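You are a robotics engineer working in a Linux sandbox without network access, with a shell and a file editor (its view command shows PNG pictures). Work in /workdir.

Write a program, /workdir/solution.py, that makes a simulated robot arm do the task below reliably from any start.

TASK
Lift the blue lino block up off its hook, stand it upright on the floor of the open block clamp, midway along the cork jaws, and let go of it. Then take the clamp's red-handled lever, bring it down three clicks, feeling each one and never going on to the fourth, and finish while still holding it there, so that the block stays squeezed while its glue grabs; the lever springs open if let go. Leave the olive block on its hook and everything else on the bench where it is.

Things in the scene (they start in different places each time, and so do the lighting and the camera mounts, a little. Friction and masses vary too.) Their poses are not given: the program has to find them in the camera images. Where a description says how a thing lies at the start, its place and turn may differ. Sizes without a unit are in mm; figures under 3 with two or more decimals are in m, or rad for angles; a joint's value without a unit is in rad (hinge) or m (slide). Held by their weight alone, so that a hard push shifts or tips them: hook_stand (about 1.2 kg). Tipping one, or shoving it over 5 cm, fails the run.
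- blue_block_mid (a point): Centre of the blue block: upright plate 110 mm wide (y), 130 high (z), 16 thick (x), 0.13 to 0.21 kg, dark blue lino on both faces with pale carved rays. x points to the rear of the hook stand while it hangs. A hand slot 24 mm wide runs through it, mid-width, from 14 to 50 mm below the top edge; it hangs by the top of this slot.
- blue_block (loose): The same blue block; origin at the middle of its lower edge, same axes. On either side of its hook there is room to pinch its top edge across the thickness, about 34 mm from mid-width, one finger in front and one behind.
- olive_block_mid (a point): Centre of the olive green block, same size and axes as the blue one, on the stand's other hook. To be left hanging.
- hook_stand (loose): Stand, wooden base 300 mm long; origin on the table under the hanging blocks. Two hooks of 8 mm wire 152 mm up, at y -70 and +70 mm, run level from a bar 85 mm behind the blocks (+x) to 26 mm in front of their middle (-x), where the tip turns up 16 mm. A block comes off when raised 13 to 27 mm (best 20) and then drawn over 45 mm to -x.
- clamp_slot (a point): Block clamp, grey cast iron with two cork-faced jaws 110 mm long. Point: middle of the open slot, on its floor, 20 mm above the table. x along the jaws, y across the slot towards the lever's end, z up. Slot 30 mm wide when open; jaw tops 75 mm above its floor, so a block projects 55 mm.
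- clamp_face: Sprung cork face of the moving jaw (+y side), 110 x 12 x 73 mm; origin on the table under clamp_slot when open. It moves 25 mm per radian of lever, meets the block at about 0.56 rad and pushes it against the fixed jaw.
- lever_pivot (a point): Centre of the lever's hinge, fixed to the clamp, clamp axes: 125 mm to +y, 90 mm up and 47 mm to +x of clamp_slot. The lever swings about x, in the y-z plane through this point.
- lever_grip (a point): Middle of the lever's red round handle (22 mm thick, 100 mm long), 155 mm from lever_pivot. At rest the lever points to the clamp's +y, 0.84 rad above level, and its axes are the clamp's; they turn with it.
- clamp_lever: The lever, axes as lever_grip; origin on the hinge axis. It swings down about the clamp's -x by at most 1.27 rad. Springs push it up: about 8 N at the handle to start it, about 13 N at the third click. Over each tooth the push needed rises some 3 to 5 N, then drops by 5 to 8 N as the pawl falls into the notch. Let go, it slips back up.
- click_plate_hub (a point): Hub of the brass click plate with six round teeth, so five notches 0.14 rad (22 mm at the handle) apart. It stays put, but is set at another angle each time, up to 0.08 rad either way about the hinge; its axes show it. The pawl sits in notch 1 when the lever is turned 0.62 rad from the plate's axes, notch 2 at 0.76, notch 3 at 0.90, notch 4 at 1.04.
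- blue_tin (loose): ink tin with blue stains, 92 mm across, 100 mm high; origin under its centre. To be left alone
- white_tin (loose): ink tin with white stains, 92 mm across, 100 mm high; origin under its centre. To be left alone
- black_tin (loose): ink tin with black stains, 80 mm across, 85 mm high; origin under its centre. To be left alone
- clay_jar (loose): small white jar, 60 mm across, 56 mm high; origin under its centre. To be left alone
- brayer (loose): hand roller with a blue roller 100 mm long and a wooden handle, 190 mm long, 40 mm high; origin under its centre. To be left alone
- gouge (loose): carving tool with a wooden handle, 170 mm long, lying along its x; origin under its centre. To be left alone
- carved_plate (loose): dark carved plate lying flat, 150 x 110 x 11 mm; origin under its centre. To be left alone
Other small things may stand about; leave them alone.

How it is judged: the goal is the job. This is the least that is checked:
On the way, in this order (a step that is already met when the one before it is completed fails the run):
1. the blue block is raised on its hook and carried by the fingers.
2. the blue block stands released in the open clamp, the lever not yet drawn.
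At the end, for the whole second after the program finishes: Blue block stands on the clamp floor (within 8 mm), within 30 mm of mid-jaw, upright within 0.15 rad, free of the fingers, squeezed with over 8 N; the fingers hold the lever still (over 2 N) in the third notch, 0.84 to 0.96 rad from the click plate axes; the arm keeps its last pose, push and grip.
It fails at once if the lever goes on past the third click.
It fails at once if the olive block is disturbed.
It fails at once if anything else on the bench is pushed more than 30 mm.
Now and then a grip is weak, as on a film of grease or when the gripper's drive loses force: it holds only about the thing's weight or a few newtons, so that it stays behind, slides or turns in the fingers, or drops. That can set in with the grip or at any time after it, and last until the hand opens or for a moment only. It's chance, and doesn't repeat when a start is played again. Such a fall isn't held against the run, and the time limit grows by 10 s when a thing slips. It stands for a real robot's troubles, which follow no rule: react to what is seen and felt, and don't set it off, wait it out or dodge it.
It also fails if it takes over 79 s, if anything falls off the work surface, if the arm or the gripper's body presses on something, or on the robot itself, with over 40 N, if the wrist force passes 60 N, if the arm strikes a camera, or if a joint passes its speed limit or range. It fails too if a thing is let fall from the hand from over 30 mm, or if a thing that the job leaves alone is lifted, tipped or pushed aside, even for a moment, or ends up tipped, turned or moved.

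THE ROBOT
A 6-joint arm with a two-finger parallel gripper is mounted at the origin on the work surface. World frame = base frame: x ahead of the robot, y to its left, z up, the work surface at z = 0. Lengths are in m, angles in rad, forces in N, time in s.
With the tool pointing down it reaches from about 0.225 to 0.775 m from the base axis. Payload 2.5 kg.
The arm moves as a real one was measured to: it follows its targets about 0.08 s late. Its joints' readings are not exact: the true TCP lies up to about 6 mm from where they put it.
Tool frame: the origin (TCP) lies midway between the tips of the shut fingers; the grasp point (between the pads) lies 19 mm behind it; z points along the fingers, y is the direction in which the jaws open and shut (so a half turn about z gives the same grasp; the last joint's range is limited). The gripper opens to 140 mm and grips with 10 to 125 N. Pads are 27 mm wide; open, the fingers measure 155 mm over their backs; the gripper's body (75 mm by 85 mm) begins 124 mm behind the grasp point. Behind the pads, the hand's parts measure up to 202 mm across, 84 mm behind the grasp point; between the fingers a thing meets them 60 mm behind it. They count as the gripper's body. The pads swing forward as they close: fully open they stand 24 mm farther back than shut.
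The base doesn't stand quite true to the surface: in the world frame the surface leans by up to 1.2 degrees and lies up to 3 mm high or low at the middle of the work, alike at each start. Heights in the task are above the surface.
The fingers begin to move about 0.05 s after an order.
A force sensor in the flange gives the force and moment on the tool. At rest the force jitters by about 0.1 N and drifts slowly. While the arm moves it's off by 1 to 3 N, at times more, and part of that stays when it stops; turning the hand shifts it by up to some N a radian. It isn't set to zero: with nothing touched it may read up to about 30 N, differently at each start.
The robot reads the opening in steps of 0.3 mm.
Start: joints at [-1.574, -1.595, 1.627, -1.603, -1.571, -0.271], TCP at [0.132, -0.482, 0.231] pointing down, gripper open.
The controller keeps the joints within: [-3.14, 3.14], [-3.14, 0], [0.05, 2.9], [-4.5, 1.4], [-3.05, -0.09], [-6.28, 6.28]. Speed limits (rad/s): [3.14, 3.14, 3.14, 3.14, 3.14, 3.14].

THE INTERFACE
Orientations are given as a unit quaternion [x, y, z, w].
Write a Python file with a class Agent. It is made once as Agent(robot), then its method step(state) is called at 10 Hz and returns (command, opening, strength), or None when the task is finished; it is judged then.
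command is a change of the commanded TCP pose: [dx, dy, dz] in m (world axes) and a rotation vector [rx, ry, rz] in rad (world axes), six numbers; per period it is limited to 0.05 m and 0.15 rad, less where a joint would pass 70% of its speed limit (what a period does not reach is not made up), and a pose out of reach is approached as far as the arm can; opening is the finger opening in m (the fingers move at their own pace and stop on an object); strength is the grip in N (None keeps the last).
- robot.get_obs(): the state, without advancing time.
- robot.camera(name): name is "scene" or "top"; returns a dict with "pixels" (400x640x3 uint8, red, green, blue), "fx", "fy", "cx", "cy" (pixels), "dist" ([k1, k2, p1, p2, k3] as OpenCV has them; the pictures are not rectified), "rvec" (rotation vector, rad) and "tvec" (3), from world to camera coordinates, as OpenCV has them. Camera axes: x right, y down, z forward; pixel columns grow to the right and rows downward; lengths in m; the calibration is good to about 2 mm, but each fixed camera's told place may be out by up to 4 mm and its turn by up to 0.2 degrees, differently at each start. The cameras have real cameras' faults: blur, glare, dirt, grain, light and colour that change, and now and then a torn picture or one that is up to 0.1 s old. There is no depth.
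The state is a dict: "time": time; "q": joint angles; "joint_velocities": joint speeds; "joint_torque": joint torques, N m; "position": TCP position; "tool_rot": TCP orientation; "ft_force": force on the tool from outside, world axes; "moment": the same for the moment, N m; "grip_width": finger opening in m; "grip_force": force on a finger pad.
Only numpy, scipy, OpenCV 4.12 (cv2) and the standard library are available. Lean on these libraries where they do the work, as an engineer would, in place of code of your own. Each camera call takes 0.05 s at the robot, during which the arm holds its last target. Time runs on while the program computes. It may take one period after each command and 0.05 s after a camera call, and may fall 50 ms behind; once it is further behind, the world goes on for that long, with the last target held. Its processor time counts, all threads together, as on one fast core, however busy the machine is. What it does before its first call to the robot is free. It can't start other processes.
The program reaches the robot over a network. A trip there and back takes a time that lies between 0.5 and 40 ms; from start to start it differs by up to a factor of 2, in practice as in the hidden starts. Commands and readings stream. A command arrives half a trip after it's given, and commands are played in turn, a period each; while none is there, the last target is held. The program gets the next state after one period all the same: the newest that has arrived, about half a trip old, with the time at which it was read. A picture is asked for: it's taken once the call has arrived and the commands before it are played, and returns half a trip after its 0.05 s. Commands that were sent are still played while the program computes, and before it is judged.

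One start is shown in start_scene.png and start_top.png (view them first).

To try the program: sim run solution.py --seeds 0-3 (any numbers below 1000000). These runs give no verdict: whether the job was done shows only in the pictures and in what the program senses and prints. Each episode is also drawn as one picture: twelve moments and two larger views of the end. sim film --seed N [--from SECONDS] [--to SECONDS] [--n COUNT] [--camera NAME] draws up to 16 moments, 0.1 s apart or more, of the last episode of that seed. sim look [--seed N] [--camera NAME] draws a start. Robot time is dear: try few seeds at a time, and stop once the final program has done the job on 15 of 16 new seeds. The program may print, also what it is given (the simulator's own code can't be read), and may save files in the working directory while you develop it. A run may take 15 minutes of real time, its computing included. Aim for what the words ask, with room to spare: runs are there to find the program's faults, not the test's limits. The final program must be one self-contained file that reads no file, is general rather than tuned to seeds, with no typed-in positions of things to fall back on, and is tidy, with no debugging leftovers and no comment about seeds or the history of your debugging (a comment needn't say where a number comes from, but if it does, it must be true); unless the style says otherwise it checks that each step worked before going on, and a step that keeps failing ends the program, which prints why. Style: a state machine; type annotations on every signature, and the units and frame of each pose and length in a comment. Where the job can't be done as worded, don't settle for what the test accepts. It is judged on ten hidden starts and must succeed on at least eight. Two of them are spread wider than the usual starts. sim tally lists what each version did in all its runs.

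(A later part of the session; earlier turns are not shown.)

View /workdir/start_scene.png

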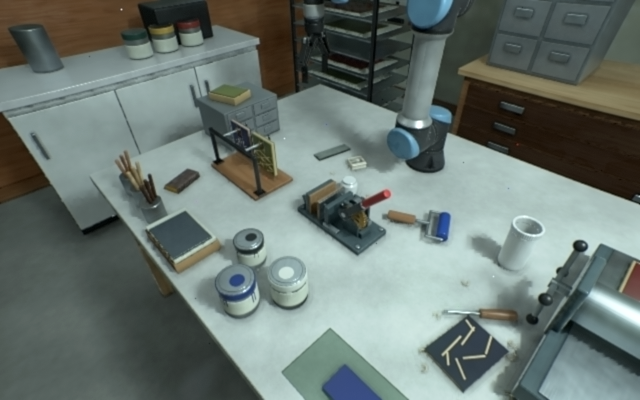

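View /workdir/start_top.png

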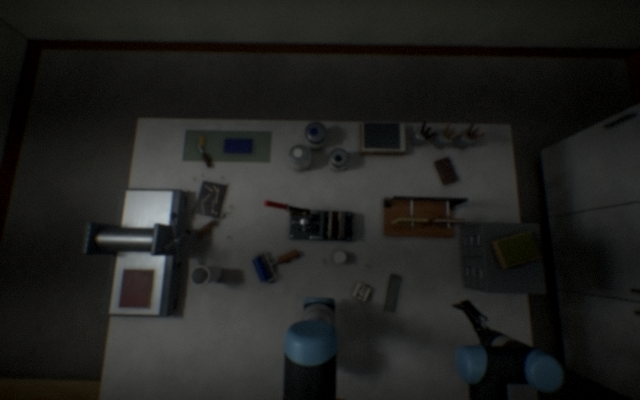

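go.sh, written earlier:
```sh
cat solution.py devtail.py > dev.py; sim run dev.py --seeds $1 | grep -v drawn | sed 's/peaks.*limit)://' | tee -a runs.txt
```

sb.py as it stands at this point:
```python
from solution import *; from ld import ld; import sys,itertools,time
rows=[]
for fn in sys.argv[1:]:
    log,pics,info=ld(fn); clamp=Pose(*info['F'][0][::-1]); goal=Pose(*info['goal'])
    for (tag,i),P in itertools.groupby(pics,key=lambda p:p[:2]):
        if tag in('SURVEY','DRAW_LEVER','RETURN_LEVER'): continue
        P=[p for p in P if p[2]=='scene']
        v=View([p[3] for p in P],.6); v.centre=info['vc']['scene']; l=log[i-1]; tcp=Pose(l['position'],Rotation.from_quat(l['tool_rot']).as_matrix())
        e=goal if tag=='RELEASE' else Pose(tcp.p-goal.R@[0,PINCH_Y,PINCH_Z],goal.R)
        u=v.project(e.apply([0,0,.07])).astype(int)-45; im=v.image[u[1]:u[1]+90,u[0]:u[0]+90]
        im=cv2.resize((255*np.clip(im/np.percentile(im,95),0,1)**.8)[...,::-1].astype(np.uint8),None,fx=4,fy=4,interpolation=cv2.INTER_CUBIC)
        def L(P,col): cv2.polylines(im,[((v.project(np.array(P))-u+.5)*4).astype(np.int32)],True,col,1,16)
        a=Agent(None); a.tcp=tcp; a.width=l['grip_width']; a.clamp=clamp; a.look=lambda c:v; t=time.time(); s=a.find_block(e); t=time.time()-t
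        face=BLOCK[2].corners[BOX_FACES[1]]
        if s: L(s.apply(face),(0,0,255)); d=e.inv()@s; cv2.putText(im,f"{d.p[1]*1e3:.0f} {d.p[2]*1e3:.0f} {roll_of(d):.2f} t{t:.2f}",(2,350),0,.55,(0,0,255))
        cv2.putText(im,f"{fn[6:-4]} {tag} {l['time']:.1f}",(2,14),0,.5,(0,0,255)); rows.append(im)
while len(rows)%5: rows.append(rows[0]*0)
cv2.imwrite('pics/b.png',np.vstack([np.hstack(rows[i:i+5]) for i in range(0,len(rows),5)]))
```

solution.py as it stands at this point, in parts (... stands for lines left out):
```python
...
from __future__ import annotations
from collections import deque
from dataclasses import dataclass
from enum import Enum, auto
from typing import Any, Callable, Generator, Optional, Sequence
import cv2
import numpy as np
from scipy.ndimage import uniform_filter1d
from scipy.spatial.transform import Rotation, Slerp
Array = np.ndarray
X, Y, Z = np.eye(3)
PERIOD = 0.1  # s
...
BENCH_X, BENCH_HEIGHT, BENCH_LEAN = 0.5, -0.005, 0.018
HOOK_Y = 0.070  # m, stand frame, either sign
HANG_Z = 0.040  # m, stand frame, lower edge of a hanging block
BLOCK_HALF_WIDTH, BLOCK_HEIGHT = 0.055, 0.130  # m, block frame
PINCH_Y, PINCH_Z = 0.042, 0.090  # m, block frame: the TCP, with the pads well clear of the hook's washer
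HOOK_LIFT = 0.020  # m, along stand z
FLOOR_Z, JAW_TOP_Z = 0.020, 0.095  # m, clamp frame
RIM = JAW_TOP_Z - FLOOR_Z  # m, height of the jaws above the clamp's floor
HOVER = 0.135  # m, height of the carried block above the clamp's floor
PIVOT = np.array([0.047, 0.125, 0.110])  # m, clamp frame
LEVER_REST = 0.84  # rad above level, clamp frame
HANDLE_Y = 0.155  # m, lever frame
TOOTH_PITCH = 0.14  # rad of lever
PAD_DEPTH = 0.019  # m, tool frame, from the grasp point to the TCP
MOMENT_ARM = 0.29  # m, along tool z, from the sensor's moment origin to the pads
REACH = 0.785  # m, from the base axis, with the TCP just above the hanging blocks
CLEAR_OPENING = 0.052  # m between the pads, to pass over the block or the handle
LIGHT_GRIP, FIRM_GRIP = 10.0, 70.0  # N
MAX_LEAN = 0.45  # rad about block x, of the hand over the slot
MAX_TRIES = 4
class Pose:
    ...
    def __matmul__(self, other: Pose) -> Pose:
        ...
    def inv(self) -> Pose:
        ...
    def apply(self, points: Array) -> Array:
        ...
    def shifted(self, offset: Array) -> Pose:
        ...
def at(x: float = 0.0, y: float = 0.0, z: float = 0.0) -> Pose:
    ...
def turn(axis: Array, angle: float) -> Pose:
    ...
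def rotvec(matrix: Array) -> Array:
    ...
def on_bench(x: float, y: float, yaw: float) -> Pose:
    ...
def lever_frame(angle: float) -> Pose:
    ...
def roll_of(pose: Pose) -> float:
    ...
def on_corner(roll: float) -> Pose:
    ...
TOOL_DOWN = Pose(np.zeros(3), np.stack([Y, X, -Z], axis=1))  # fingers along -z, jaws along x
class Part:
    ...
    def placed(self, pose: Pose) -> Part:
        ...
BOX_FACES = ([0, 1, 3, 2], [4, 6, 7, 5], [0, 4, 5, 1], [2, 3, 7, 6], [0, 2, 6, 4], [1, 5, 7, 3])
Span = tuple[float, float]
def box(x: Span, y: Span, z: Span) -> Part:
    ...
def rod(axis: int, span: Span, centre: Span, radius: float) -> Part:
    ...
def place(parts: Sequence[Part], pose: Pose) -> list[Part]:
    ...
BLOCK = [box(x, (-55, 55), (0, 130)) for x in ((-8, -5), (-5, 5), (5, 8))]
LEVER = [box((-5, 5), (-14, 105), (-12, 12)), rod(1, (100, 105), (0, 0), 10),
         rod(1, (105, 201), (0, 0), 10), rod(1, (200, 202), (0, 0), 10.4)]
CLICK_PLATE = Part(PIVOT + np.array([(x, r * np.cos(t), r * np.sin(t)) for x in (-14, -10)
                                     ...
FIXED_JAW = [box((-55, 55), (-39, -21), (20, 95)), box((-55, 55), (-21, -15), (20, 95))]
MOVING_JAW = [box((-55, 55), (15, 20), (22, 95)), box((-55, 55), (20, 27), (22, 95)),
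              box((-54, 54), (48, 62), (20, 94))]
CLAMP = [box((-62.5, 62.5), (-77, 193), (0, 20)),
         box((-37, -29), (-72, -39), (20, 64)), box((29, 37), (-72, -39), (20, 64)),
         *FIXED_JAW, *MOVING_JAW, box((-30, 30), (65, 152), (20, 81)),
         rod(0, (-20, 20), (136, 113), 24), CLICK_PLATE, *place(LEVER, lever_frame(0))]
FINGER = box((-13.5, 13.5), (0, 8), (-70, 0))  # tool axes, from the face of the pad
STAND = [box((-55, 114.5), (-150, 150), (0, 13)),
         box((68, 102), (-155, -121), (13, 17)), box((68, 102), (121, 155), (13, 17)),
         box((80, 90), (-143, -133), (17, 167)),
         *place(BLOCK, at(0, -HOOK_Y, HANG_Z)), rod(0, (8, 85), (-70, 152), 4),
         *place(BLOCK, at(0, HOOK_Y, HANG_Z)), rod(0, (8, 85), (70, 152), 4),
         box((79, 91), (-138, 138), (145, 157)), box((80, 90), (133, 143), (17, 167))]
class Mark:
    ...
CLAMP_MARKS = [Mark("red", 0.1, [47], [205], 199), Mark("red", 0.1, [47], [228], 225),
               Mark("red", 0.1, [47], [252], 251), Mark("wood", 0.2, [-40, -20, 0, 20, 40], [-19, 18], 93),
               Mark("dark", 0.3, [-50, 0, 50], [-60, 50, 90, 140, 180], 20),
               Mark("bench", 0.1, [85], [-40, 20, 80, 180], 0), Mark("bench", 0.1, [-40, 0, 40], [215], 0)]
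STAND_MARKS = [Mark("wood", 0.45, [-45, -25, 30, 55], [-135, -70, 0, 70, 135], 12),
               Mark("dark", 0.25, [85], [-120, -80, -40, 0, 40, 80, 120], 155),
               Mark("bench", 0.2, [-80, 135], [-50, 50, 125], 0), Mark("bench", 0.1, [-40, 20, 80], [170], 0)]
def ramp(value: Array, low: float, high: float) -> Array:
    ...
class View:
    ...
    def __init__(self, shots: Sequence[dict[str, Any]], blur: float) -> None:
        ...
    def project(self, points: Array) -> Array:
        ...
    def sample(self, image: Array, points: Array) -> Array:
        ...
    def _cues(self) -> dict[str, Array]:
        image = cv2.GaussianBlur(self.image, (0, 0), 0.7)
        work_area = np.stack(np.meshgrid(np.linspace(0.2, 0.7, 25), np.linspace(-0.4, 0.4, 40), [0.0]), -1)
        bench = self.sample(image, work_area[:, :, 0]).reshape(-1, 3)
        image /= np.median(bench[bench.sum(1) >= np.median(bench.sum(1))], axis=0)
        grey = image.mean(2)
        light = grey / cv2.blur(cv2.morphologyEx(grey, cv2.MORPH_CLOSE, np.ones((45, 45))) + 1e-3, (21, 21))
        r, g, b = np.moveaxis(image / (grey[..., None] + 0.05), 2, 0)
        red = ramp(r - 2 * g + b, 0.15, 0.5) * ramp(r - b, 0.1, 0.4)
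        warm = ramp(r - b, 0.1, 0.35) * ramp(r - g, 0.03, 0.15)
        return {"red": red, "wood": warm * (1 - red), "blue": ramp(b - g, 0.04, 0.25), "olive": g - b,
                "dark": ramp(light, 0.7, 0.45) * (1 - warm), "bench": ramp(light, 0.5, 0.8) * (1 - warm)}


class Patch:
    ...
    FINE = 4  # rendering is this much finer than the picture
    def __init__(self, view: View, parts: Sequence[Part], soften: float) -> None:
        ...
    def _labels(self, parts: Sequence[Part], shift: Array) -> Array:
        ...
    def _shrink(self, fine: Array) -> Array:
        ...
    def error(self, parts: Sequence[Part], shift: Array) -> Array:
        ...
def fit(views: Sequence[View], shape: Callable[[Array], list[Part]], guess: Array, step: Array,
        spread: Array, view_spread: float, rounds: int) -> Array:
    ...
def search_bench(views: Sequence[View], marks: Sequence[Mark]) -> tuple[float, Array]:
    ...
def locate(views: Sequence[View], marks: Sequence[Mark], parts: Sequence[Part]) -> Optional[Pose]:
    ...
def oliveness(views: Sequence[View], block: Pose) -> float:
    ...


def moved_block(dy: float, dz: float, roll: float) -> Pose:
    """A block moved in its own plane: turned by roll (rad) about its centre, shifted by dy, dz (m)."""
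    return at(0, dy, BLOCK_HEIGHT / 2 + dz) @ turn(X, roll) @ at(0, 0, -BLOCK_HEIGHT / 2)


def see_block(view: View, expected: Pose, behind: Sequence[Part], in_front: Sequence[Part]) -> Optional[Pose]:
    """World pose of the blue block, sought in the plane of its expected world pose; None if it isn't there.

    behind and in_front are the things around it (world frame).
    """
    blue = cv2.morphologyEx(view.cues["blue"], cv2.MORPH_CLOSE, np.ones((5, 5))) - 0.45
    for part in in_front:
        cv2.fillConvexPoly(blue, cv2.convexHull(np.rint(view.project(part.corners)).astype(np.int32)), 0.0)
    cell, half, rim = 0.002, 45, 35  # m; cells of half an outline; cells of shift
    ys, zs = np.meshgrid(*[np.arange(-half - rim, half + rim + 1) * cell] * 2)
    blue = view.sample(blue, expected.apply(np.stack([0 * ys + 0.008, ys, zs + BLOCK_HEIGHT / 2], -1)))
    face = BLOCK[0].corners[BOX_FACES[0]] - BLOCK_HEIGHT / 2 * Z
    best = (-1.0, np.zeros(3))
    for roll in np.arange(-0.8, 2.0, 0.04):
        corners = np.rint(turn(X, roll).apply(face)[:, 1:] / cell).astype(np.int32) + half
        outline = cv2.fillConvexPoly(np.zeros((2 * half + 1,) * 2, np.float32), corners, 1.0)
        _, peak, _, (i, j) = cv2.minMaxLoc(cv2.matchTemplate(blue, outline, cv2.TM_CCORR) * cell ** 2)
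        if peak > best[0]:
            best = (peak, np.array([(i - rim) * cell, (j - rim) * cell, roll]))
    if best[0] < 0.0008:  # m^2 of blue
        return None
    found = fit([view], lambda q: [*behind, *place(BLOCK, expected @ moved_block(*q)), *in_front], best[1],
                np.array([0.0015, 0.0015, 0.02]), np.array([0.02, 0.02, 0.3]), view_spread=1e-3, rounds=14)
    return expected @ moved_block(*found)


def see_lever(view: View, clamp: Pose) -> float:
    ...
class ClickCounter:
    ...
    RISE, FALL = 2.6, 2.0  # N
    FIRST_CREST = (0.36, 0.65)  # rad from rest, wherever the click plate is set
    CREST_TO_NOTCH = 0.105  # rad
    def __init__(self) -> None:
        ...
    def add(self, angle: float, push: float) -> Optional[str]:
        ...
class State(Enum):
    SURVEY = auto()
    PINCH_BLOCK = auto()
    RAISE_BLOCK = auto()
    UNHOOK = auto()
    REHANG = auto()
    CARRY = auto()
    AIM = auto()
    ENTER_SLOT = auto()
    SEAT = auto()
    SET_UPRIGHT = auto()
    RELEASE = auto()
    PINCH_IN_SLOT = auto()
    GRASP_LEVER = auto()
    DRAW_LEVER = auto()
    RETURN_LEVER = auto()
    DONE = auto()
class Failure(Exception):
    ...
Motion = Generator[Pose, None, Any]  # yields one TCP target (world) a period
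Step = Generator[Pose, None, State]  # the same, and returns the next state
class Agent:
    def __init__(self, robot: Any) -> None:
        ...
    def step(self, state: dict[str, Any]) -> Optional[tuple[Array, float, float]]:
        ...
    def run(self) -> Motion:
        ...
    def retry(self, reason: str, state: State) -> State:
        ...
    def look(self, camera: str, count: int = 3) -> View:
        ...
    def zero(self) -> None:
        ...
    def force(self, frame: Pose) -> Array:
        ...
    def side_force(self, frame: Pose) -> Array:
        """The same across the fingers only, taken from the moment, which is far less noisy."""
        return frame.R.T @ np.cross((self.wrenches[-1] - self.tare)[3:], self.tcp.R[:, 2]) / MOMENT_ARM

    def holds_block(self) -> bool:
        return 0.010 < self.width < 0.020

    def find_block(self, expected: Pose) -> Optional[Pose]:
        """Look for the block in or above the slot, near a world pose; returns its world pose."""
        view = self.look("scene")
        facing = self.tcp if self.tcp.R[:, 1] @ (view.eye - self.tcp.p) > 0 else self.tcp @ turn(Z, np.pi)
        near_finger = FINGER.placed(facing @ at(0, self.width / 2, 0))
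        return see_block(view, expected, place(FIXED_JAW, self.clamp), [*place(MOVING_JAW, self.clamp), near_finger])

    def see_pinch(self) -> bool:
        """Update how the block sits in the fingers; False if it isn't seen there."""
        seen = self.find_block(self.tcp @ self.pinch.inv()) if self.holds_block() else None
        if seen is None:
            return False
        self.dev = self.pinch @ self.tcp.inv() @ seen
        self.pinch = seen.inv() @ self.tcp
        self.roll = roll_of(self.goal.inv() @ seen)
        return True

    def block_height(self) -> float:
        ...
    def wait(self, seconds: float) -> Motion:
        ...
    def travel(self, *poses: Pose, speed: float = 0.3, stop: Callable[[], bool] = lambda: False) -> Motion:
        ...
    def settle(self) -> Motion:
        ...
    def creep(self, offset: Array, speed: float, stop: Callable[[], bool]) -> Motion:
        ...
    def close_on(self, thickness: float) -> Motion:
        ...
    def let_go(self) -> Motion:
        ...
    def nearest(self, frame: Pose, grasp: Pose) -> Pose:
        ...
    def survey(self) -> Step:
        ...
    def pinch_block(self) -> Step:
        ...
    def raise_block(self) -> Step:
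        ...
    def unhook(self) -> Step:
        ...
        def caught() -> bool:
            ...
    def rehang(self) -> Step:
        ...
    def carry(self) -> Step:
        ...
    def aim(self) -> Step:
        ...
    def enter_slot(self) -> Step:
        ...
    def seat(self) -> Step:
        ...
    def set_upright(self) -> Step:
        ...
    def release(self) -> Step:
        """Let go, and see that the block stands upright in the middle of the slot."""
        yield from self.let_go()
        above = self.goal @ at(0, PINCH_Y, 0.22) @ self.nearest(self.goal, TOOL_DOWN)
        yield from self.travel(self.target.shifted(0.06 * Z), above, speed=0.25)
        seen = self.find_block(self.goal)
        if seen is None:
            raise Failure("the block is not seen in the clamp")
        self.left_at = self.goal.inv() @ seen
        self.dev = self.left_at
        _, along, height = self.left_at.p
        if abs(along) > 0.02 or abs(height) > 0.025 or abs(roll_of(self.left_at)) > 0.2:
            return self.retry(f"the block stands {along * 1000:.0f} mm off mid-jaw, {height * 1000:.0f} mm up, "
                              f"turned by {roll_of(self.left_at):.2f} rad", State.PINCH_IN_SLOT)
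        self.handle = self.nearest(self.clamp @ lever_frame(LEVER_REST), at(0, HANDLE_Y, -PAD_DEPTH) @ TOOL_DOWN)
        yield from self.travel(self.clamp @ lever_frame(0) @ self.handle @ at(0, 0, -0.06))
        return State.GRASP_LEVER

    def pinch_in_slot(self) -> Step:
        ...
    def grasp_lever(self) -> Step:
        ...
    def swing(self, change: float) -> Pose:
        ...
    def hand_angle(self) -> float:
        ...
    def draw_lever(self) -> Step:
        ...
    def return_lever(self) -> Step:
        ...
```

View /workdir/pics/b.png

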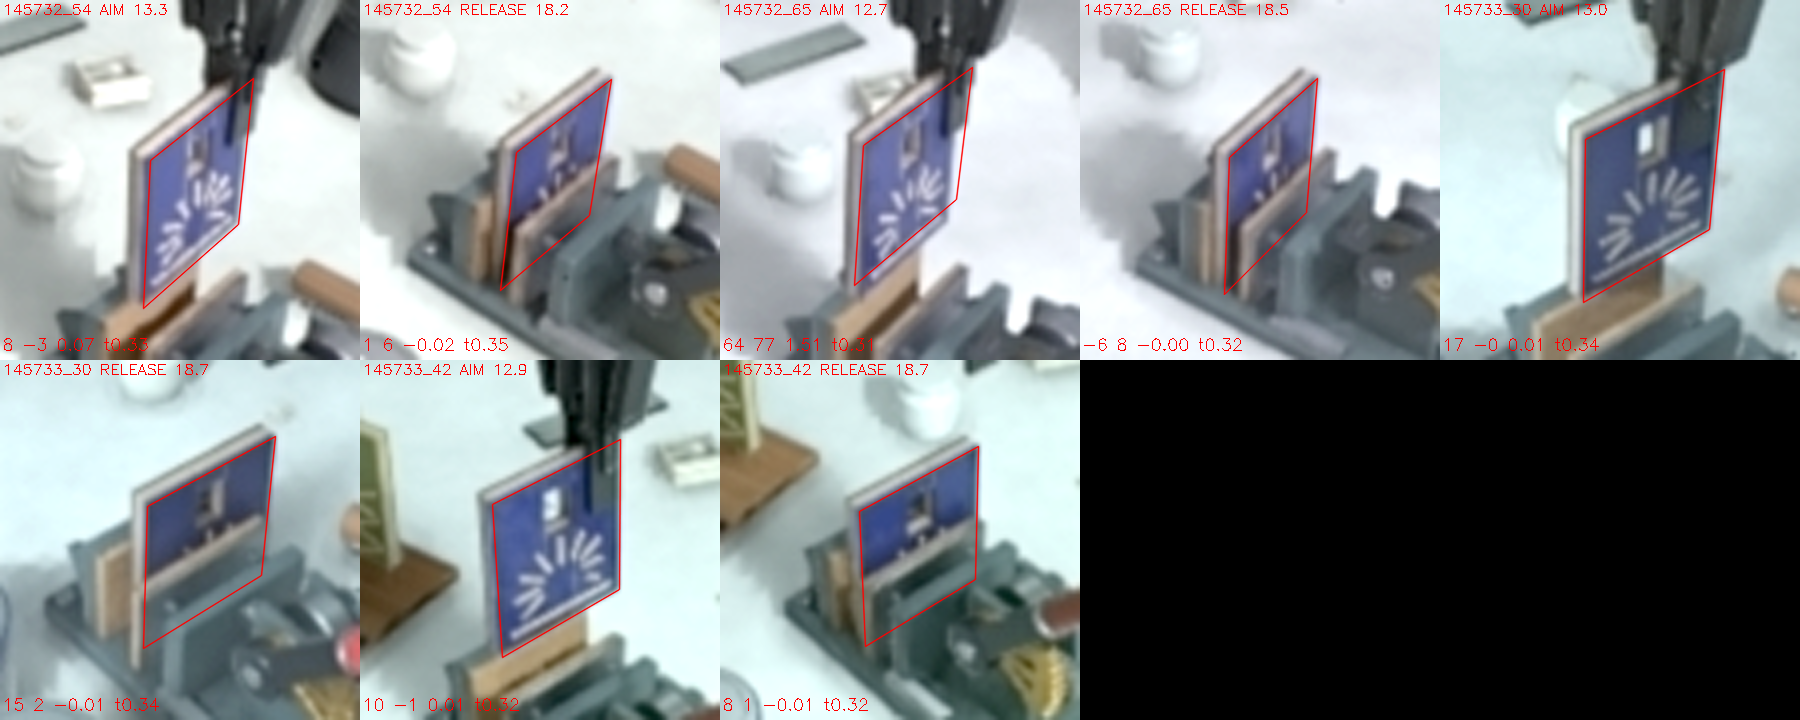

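```bash
cd /workdir; cat > t4.py <<'E'
import re,sys
src=open('solution.py').read()
for K,off,lo,hi in((5,.45,.04,.25),(7,.45,.04,.25),(9,.45,.04,.25),(7,.35,.04,.25),(7,.5,.02,.18)):
    s=src.replace("np.ones((5, 5))) - 0.45",f"np.ones(({K}, {K}))) - {off}").replace("ramp(b - g, 0.04, 0.25)",f"ramp(b - g, {lo}, {hi})").replace("        if peak > best[0]:\n            best = (peak, np.array([(i - rim)","        PK.append((roll,peak))\n        if peak > best[0]:\n            best = (peak, np.array([(i - rim)").replace("    if best[0] < 0.0008:","    p=np.array(PK);PK.clear();print(f'{p[abs(p[:,0])<.2,1].max()*1e3:.2f}/{p[p[:,0]>1.3,1].max()*1e3:.2f}',end='  ')\n    if 1:")
    open('soltmp.py','w').write(s+"\nPK=[]\n"); import subprocess
    print(K,off,subprocess.run([sys.executable,'-B','-c',open('sb.py').read().replace('from solution','from soltmp').replace('pics/b.png','pics/x.png'),*sys.argv[1:]],capture_output=True,text=True).stdout)
E
python3 t4.py data/e14573*
```

```text
5 0.45 5.33/5.13  3.85/3.42  4.81/4.83  3.42/2.87  2.92/2.32  2.19/1.52  5.53/4.93  3.24/2.73  
7 0.45 5.63/5.43  3.85/3.42  5.10/5.12  3.42/2.87  3.68/3.08  2.46/1.79  5.85/5.25  3.38/2.88  
9 0.45 5.72/5.52  3.85/3.42  5.10/5.12  3.43/2.88  4.49/3.90  2.67/2.00  5.85/5.25  3.38/2.88  
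7 0.35 6.96/6.70  4.72/4.45  6.44/6.37  4.27/3.90  4.93/4.38  3.18/2.67  7.14/6.58  4.09/3.74  
7 0.5 5.80/5.48  3.82/3.51  5.42/5.32  3.50/3.02  4.44/3.63  2.76/2.08  5.74/5.07  3.27/2.84
```

```bash
cd /workdir; cat > e2.py <<'E'
exec(open('ed.py').read())
rep("np.ones((5, 5))) - 0.45","np.ones((7, 7))) - 0.45")
rep("def see_block(view: View, expected: Pose, behind: Sequence[Part], in_front: Sequence[Part]) -> Optional[Pose]:","def see_block(view: View, expected: Pose, rolls: Span, behind: Sequence[Part],\n              in_front: Sequence[Part]) -> Optional[Pose]:")
rep("    behind and in_front are","    It may have turned within rolls (rad). behind and in_front are")
rep("np.arange(-0.8, 2.0, 0.04)","np.arange(*rolls, 0.04)")
rep("def find_block(self, expected: Pose)","def find_block(self, expected: Pose, rolls: Span)")
rep("return see_block(view, expected, place(FIXED_JAW, self.clamp), [","return see_block(view, expected, rolls, place(FIXED_JAW, self.clamp),\n                         [")
rep("self.find_block(self.tcp @ self.pinch.inv()) if","self.find_block(self.tcp @ self.pinch.inv(), (-0.45, 1.05)) if")
rep("self.find_block(self.goal)","self.find_block(self.goal, (-0.8, 1.9))")
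open('solution.py','w').write(s)
E
python3 e2.py; sed -i "s/a.find_block(e)/a.find_block(e,(-.8,1.9) if tag=='RELEASE' else (-.45,1.05))/" sb.py; bash go.sh 5-12
```

```text
seed 5: ran (38.45 s, 3.48 s of it while the program computed)
   {'wrist_N': 23.13, 'joint_speed': 0.44}
  printed:
    /workdir/data/e149517_65.pkl
      dev RAISE_BLOCK (np.float64(2.2), np.float64(0.083))
      dev AIM (array([-0. , -0.4,  3.1]), array([ 0., -0.,  0.]))
      dev seat 4.9
      dev SEAT (array([0. , 0.7, 0.5]), array([-0.006, -0.   , -0.   ]))
      dev RELEASE (array([ 0. , -2.1,  5.2]), array([-0.004, -0.   , -0.   ]))
    Done: the block is clamped and the lever is held in the third notch.
      dev DRAW_LEVER (array([0.534, 0.667, 0.807]), 0.919, -0.016, np.float64(19.1))
      SURVEY 0.0, PINCH_BLOCK 4.6, RAISE_BLOCK 7.7, UNHOOK 9.0, CARRY 11.0, AIM 13.6, ENTER_SLOT 14.2, SEAT 17.1, RELEASE 19.2, GRASP_LEVER 23.1, DRAW_LEVER 26.1, DONE 37.1
seed 6: ran (38.12 s, 3.28 s of it while the program computed)
   {'wrist_N': 22.2, 'joint_speed': 0.43}
  printed:
    /workdir/data/e149519_89.pkl
      dev RAISE_BLOCK (np.float64(2.06), np.float64(0.098))
      dev AIM (array([-0. ,  1.8,  3.7]), array([ 0.029, -0.   , -0.   ]))
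      dev seat 3.8
      dev SEAT (array([-0. ,  1.6, -1.4]), array([-0.02,  0.  , -0.  ]))
      dev RELEASE (array([0. , 0.2, 4.8]), array([-0.002, -0.   ,  0.   ]))
    Done: the block is clamped and the lever is held in the third notch.
      dev DRAW_LEVER (array([0.526, 0.659, 0.799]), 0.911, -0.014, np.float64(17.0))
      SURVEY 0.0, PINCH_BLOCK 4.5, RAISE_BLOCK 7.5, UNHOOK 8.8, CARRY 10.8, AIM 13.4, ENTER_SLOT 14.1, SEAT 17.0, RELEASE 19.2, GRASP_LEVER 23.1, DRAW_LEVER 25.8, DONE 36.8
seed 7: ran (38.33 s, 3.57 s of it while the program computed)
   {'wrist_N': 21.95, 'joint_speed': 0.42}
  printed:
    /workdir/data/e149518_3.pkl
      dev RAISE_BLOCK (np.float64(2.82), np.float64(0.066))
      dev AIM (array([ 0. , 10. ,  6.8]), array([-0.006, -0.   , -0.   ]))
      dev seat 7.6
      dev SEAT (array([ 0. ,  1.3, -2.4]), array([ 0.01, -0.  , -0.  ]))
      dev RELEASE (array([ 0. , -0.6,  6.1]), array([-0.008,  0.   , -0.   ]))
    Done: the block is clamped and the lever is held in the third notch.
      dev DRAW_LEVER (array([0.49 , 0.63 , 0.763]), 0.868, -0.002, np.float64(15.5))
      SURVEY 0.0, PINCH_BLOCK 5.2, RAISE_BLOCK 8.2, UNHOOK 9.5, CARRY 11.5, AIM 14.0, ENTER_SLOT 14.6, SEAT 17.6, RELEASE 19.5, GRASP_LEVER 23.4, DRAW_LEVER 26.6, DONE 37.0
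seed 8: ran (37.19 s, 3.38 s of it while the program computed)
   {'wrist_N': 21.78, 'joint_speed': 0.4}
  printed:
    /workdir/data/e149520_54.pkl
      dev RAISE_BLOCK (np.float64(2.11), np.float64(0.065))
      dev AIM (array([ 0. , -3.3,  3.2]), array([-0.012, -0.   ,  0.   ]))
      dev seat 3.9
      dev SEAT (array([0. , 1.7, 0. ]), array([-0., -0., -0.]))
      dev RELEASE (array([-0. , -5. ,  4.7]), array([-0.026, -0.   ,  0.   ]))
    Done: the block is clamped and the lever is held in the third notch.
      dev DRAW_LEVER (array([0.47 , 0.603, 0.737]), 0.848, 0.008, np.float64(14.2))
      SURVEY 0.0, PINCH_BLOCK 4.8, RAISE_BLOCK 7.9, UNHOOK 9.2, CARRY 11.2, AIM 13.3, ENTER_SLOT 13.9, SEAT 16.8, RELEASE 19.0, GRASP_LEVER 22.8, DRAW_LEVER 25.8, DONE 35.9
seed 9: ran (38.02 s, 3.37 s of it while the program computed)
   {'wrist_N': 21.4, 'joint_speed': 0.4}
  printed:
    /workdir/data/e149935_33.pkl
      dev RAISE_BLOCK (np.float64(3.16), np.float64(0.077))
      dev AIM (array([ 0. , -0.1, -0.9]), array([-0., -0., -0.]))
      dev seat 0.5
      dev SEAT (array([ 0. ,  0.8, -0.5]), array([-0.001, -0.   ,  0.   ]))
      dev RELEASE (array([ 0. ,  0.6, -0.7]), array([ 0.003, -0.   ,  0.   ]))
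    Done: the block is clamped and the lever is held in the third notch.
      dev DRAW_LEVER (array([0.533, 0.666, 0.806]), 0.918, 0.018, np.float64(13.1))
      SURVEY 0.0, PINCH_BLOCK 4.5, RAISE_BLOCK 7.5, UNHOOK 8.8, CARRY 10.8, AIM 12.9, ENTER_SLOT 13.5, SEAT 16.4, RELEASE 18.9, GRASP_LEVER 22.8, DRAW_LEVER 25.6, DONE 36.7
seed 10: ran (38.76 s, 3.42 s of it while the program computed)
   {'wrist_N': 21.25, 'joint_speed': 0.42}
  printed:
    /workdir/data/e149945_92.pkl
      dev RAISE_BLOCK (np.float64(1.57), np.float64(0.084))
      dev AIM (array([-0. , -2.3,  2.6]), array([-0.012,  0.   , -0.   ]))
      dev seat 4.0
      dev SEAT (array([-0. , -0.6, -0.5]), array([-0.006,  0.   ,  0.   ]))
      dev RELEASE (array([-0. , -1.9,  3.9]), array([-0.015,  0.   ,  0.   ]))
    Done: the block is clamped and the lever is held in the third notch.
      dev DRAW_LEVER (array([0.553, 0.686, 0.826]), 0.931, 0.006, np.float64(16.3))
      SURVEY 0.0, PINCH_BLOCK 4.6, RAISE_BLOCK 7.7, UNHOOK 9.0, CARRY 11.0, AIM 13.3, ENTER_SLOT 13.9, SEAT 16.9, RELEASE 19.1, GRASP_LEVER 23.1, DRAW_LEVER 26.2, DONE 37.4
seed 11: ran (38.66 s, 3.57 s of it while the program computed)
   {'wrist_N': 25.58, 'joint_speed': 0.52}
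  printed:
    /workdir/data/e149945_63.pkl
      dev RAISE_BLOCK (np.float64(3.67), np.float64(0.095))
      dev AIM (array([0. , 8.7, 8.3]), array([ 0.018, -0.   , -0.   ]))
      dev ENTER_SLOT (array([0. , 0.4, 0.5]), array([ 0.003, -0.   ,  0.   ]))
      dev seat 9.5
      dev SEAT (array([ 0. , -1.4, -1.8]), array([-0.012,  0.   ,  0.   ]))
      dev RELEASE (array([-0. , -1.8,  9.1]), array([-0.006,  0.   , -0.   ]))
    Done: the block is clamped and the lever is held in the third notch.
      dev DRAW_LEVER (array([0.519, 0.652, 0.785]), 0.897, -0.008, np.float64(18.4))
      SURVEY 0.0, PINCH_BLOCK 4.5, RAISE_BLOCK 7.5, UNHOOK 8.8, CARRY 10.8, AIM 13.3, ENTER_SLOT 13.9, SEAT 18.2, RELEASE 19.9, GRASP_LEVER 23.8, DRAW_LEVER 26.6, DONE 37.3
seed 12: ran (37.82 s, 3.39 s of it while the program computed)
   {'wrist_N': 19.11, 'joint_speed': 0.43}
  printed:
    /workdir/data/e149958_73.pkl
      dev RAISE_BLOCK (np.float64(2.68), np.float64(0.078))
      dev AIM (array([ 0. , -0.1, -0.8]), array([-0.014,  0.   ,  0.   ]))
      dev seat 0.2
      dev SEAT (array([ 0. , -1. ,  1.9]), array([-0.009, -0.   , -0.   ]))
      dev RELEASE (array([ 0. , -2.3,  0.9]), array([-0.018,  0.   ,  0.   ]))
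    Done: the block is clamped and the lever is held in the third notch.
      dev DRAW_LEVER (array([0.484, 0.624, 0.764]), 0.875, 0.03, np.float64(11.5))
      SURVEY 0.0, PINCH_BLOCK 4.7, RAISE_BLOCK 7.8, UNHOOK 9.1, CARRY 11.1, AIM 13.2, ENTER_SLOT 13.8, SEAT 16.7, RELEASE 19.2, GRASP_LEVER 23.1, DRAW_LEVER 26.1, DONE 36.5
8 run
```

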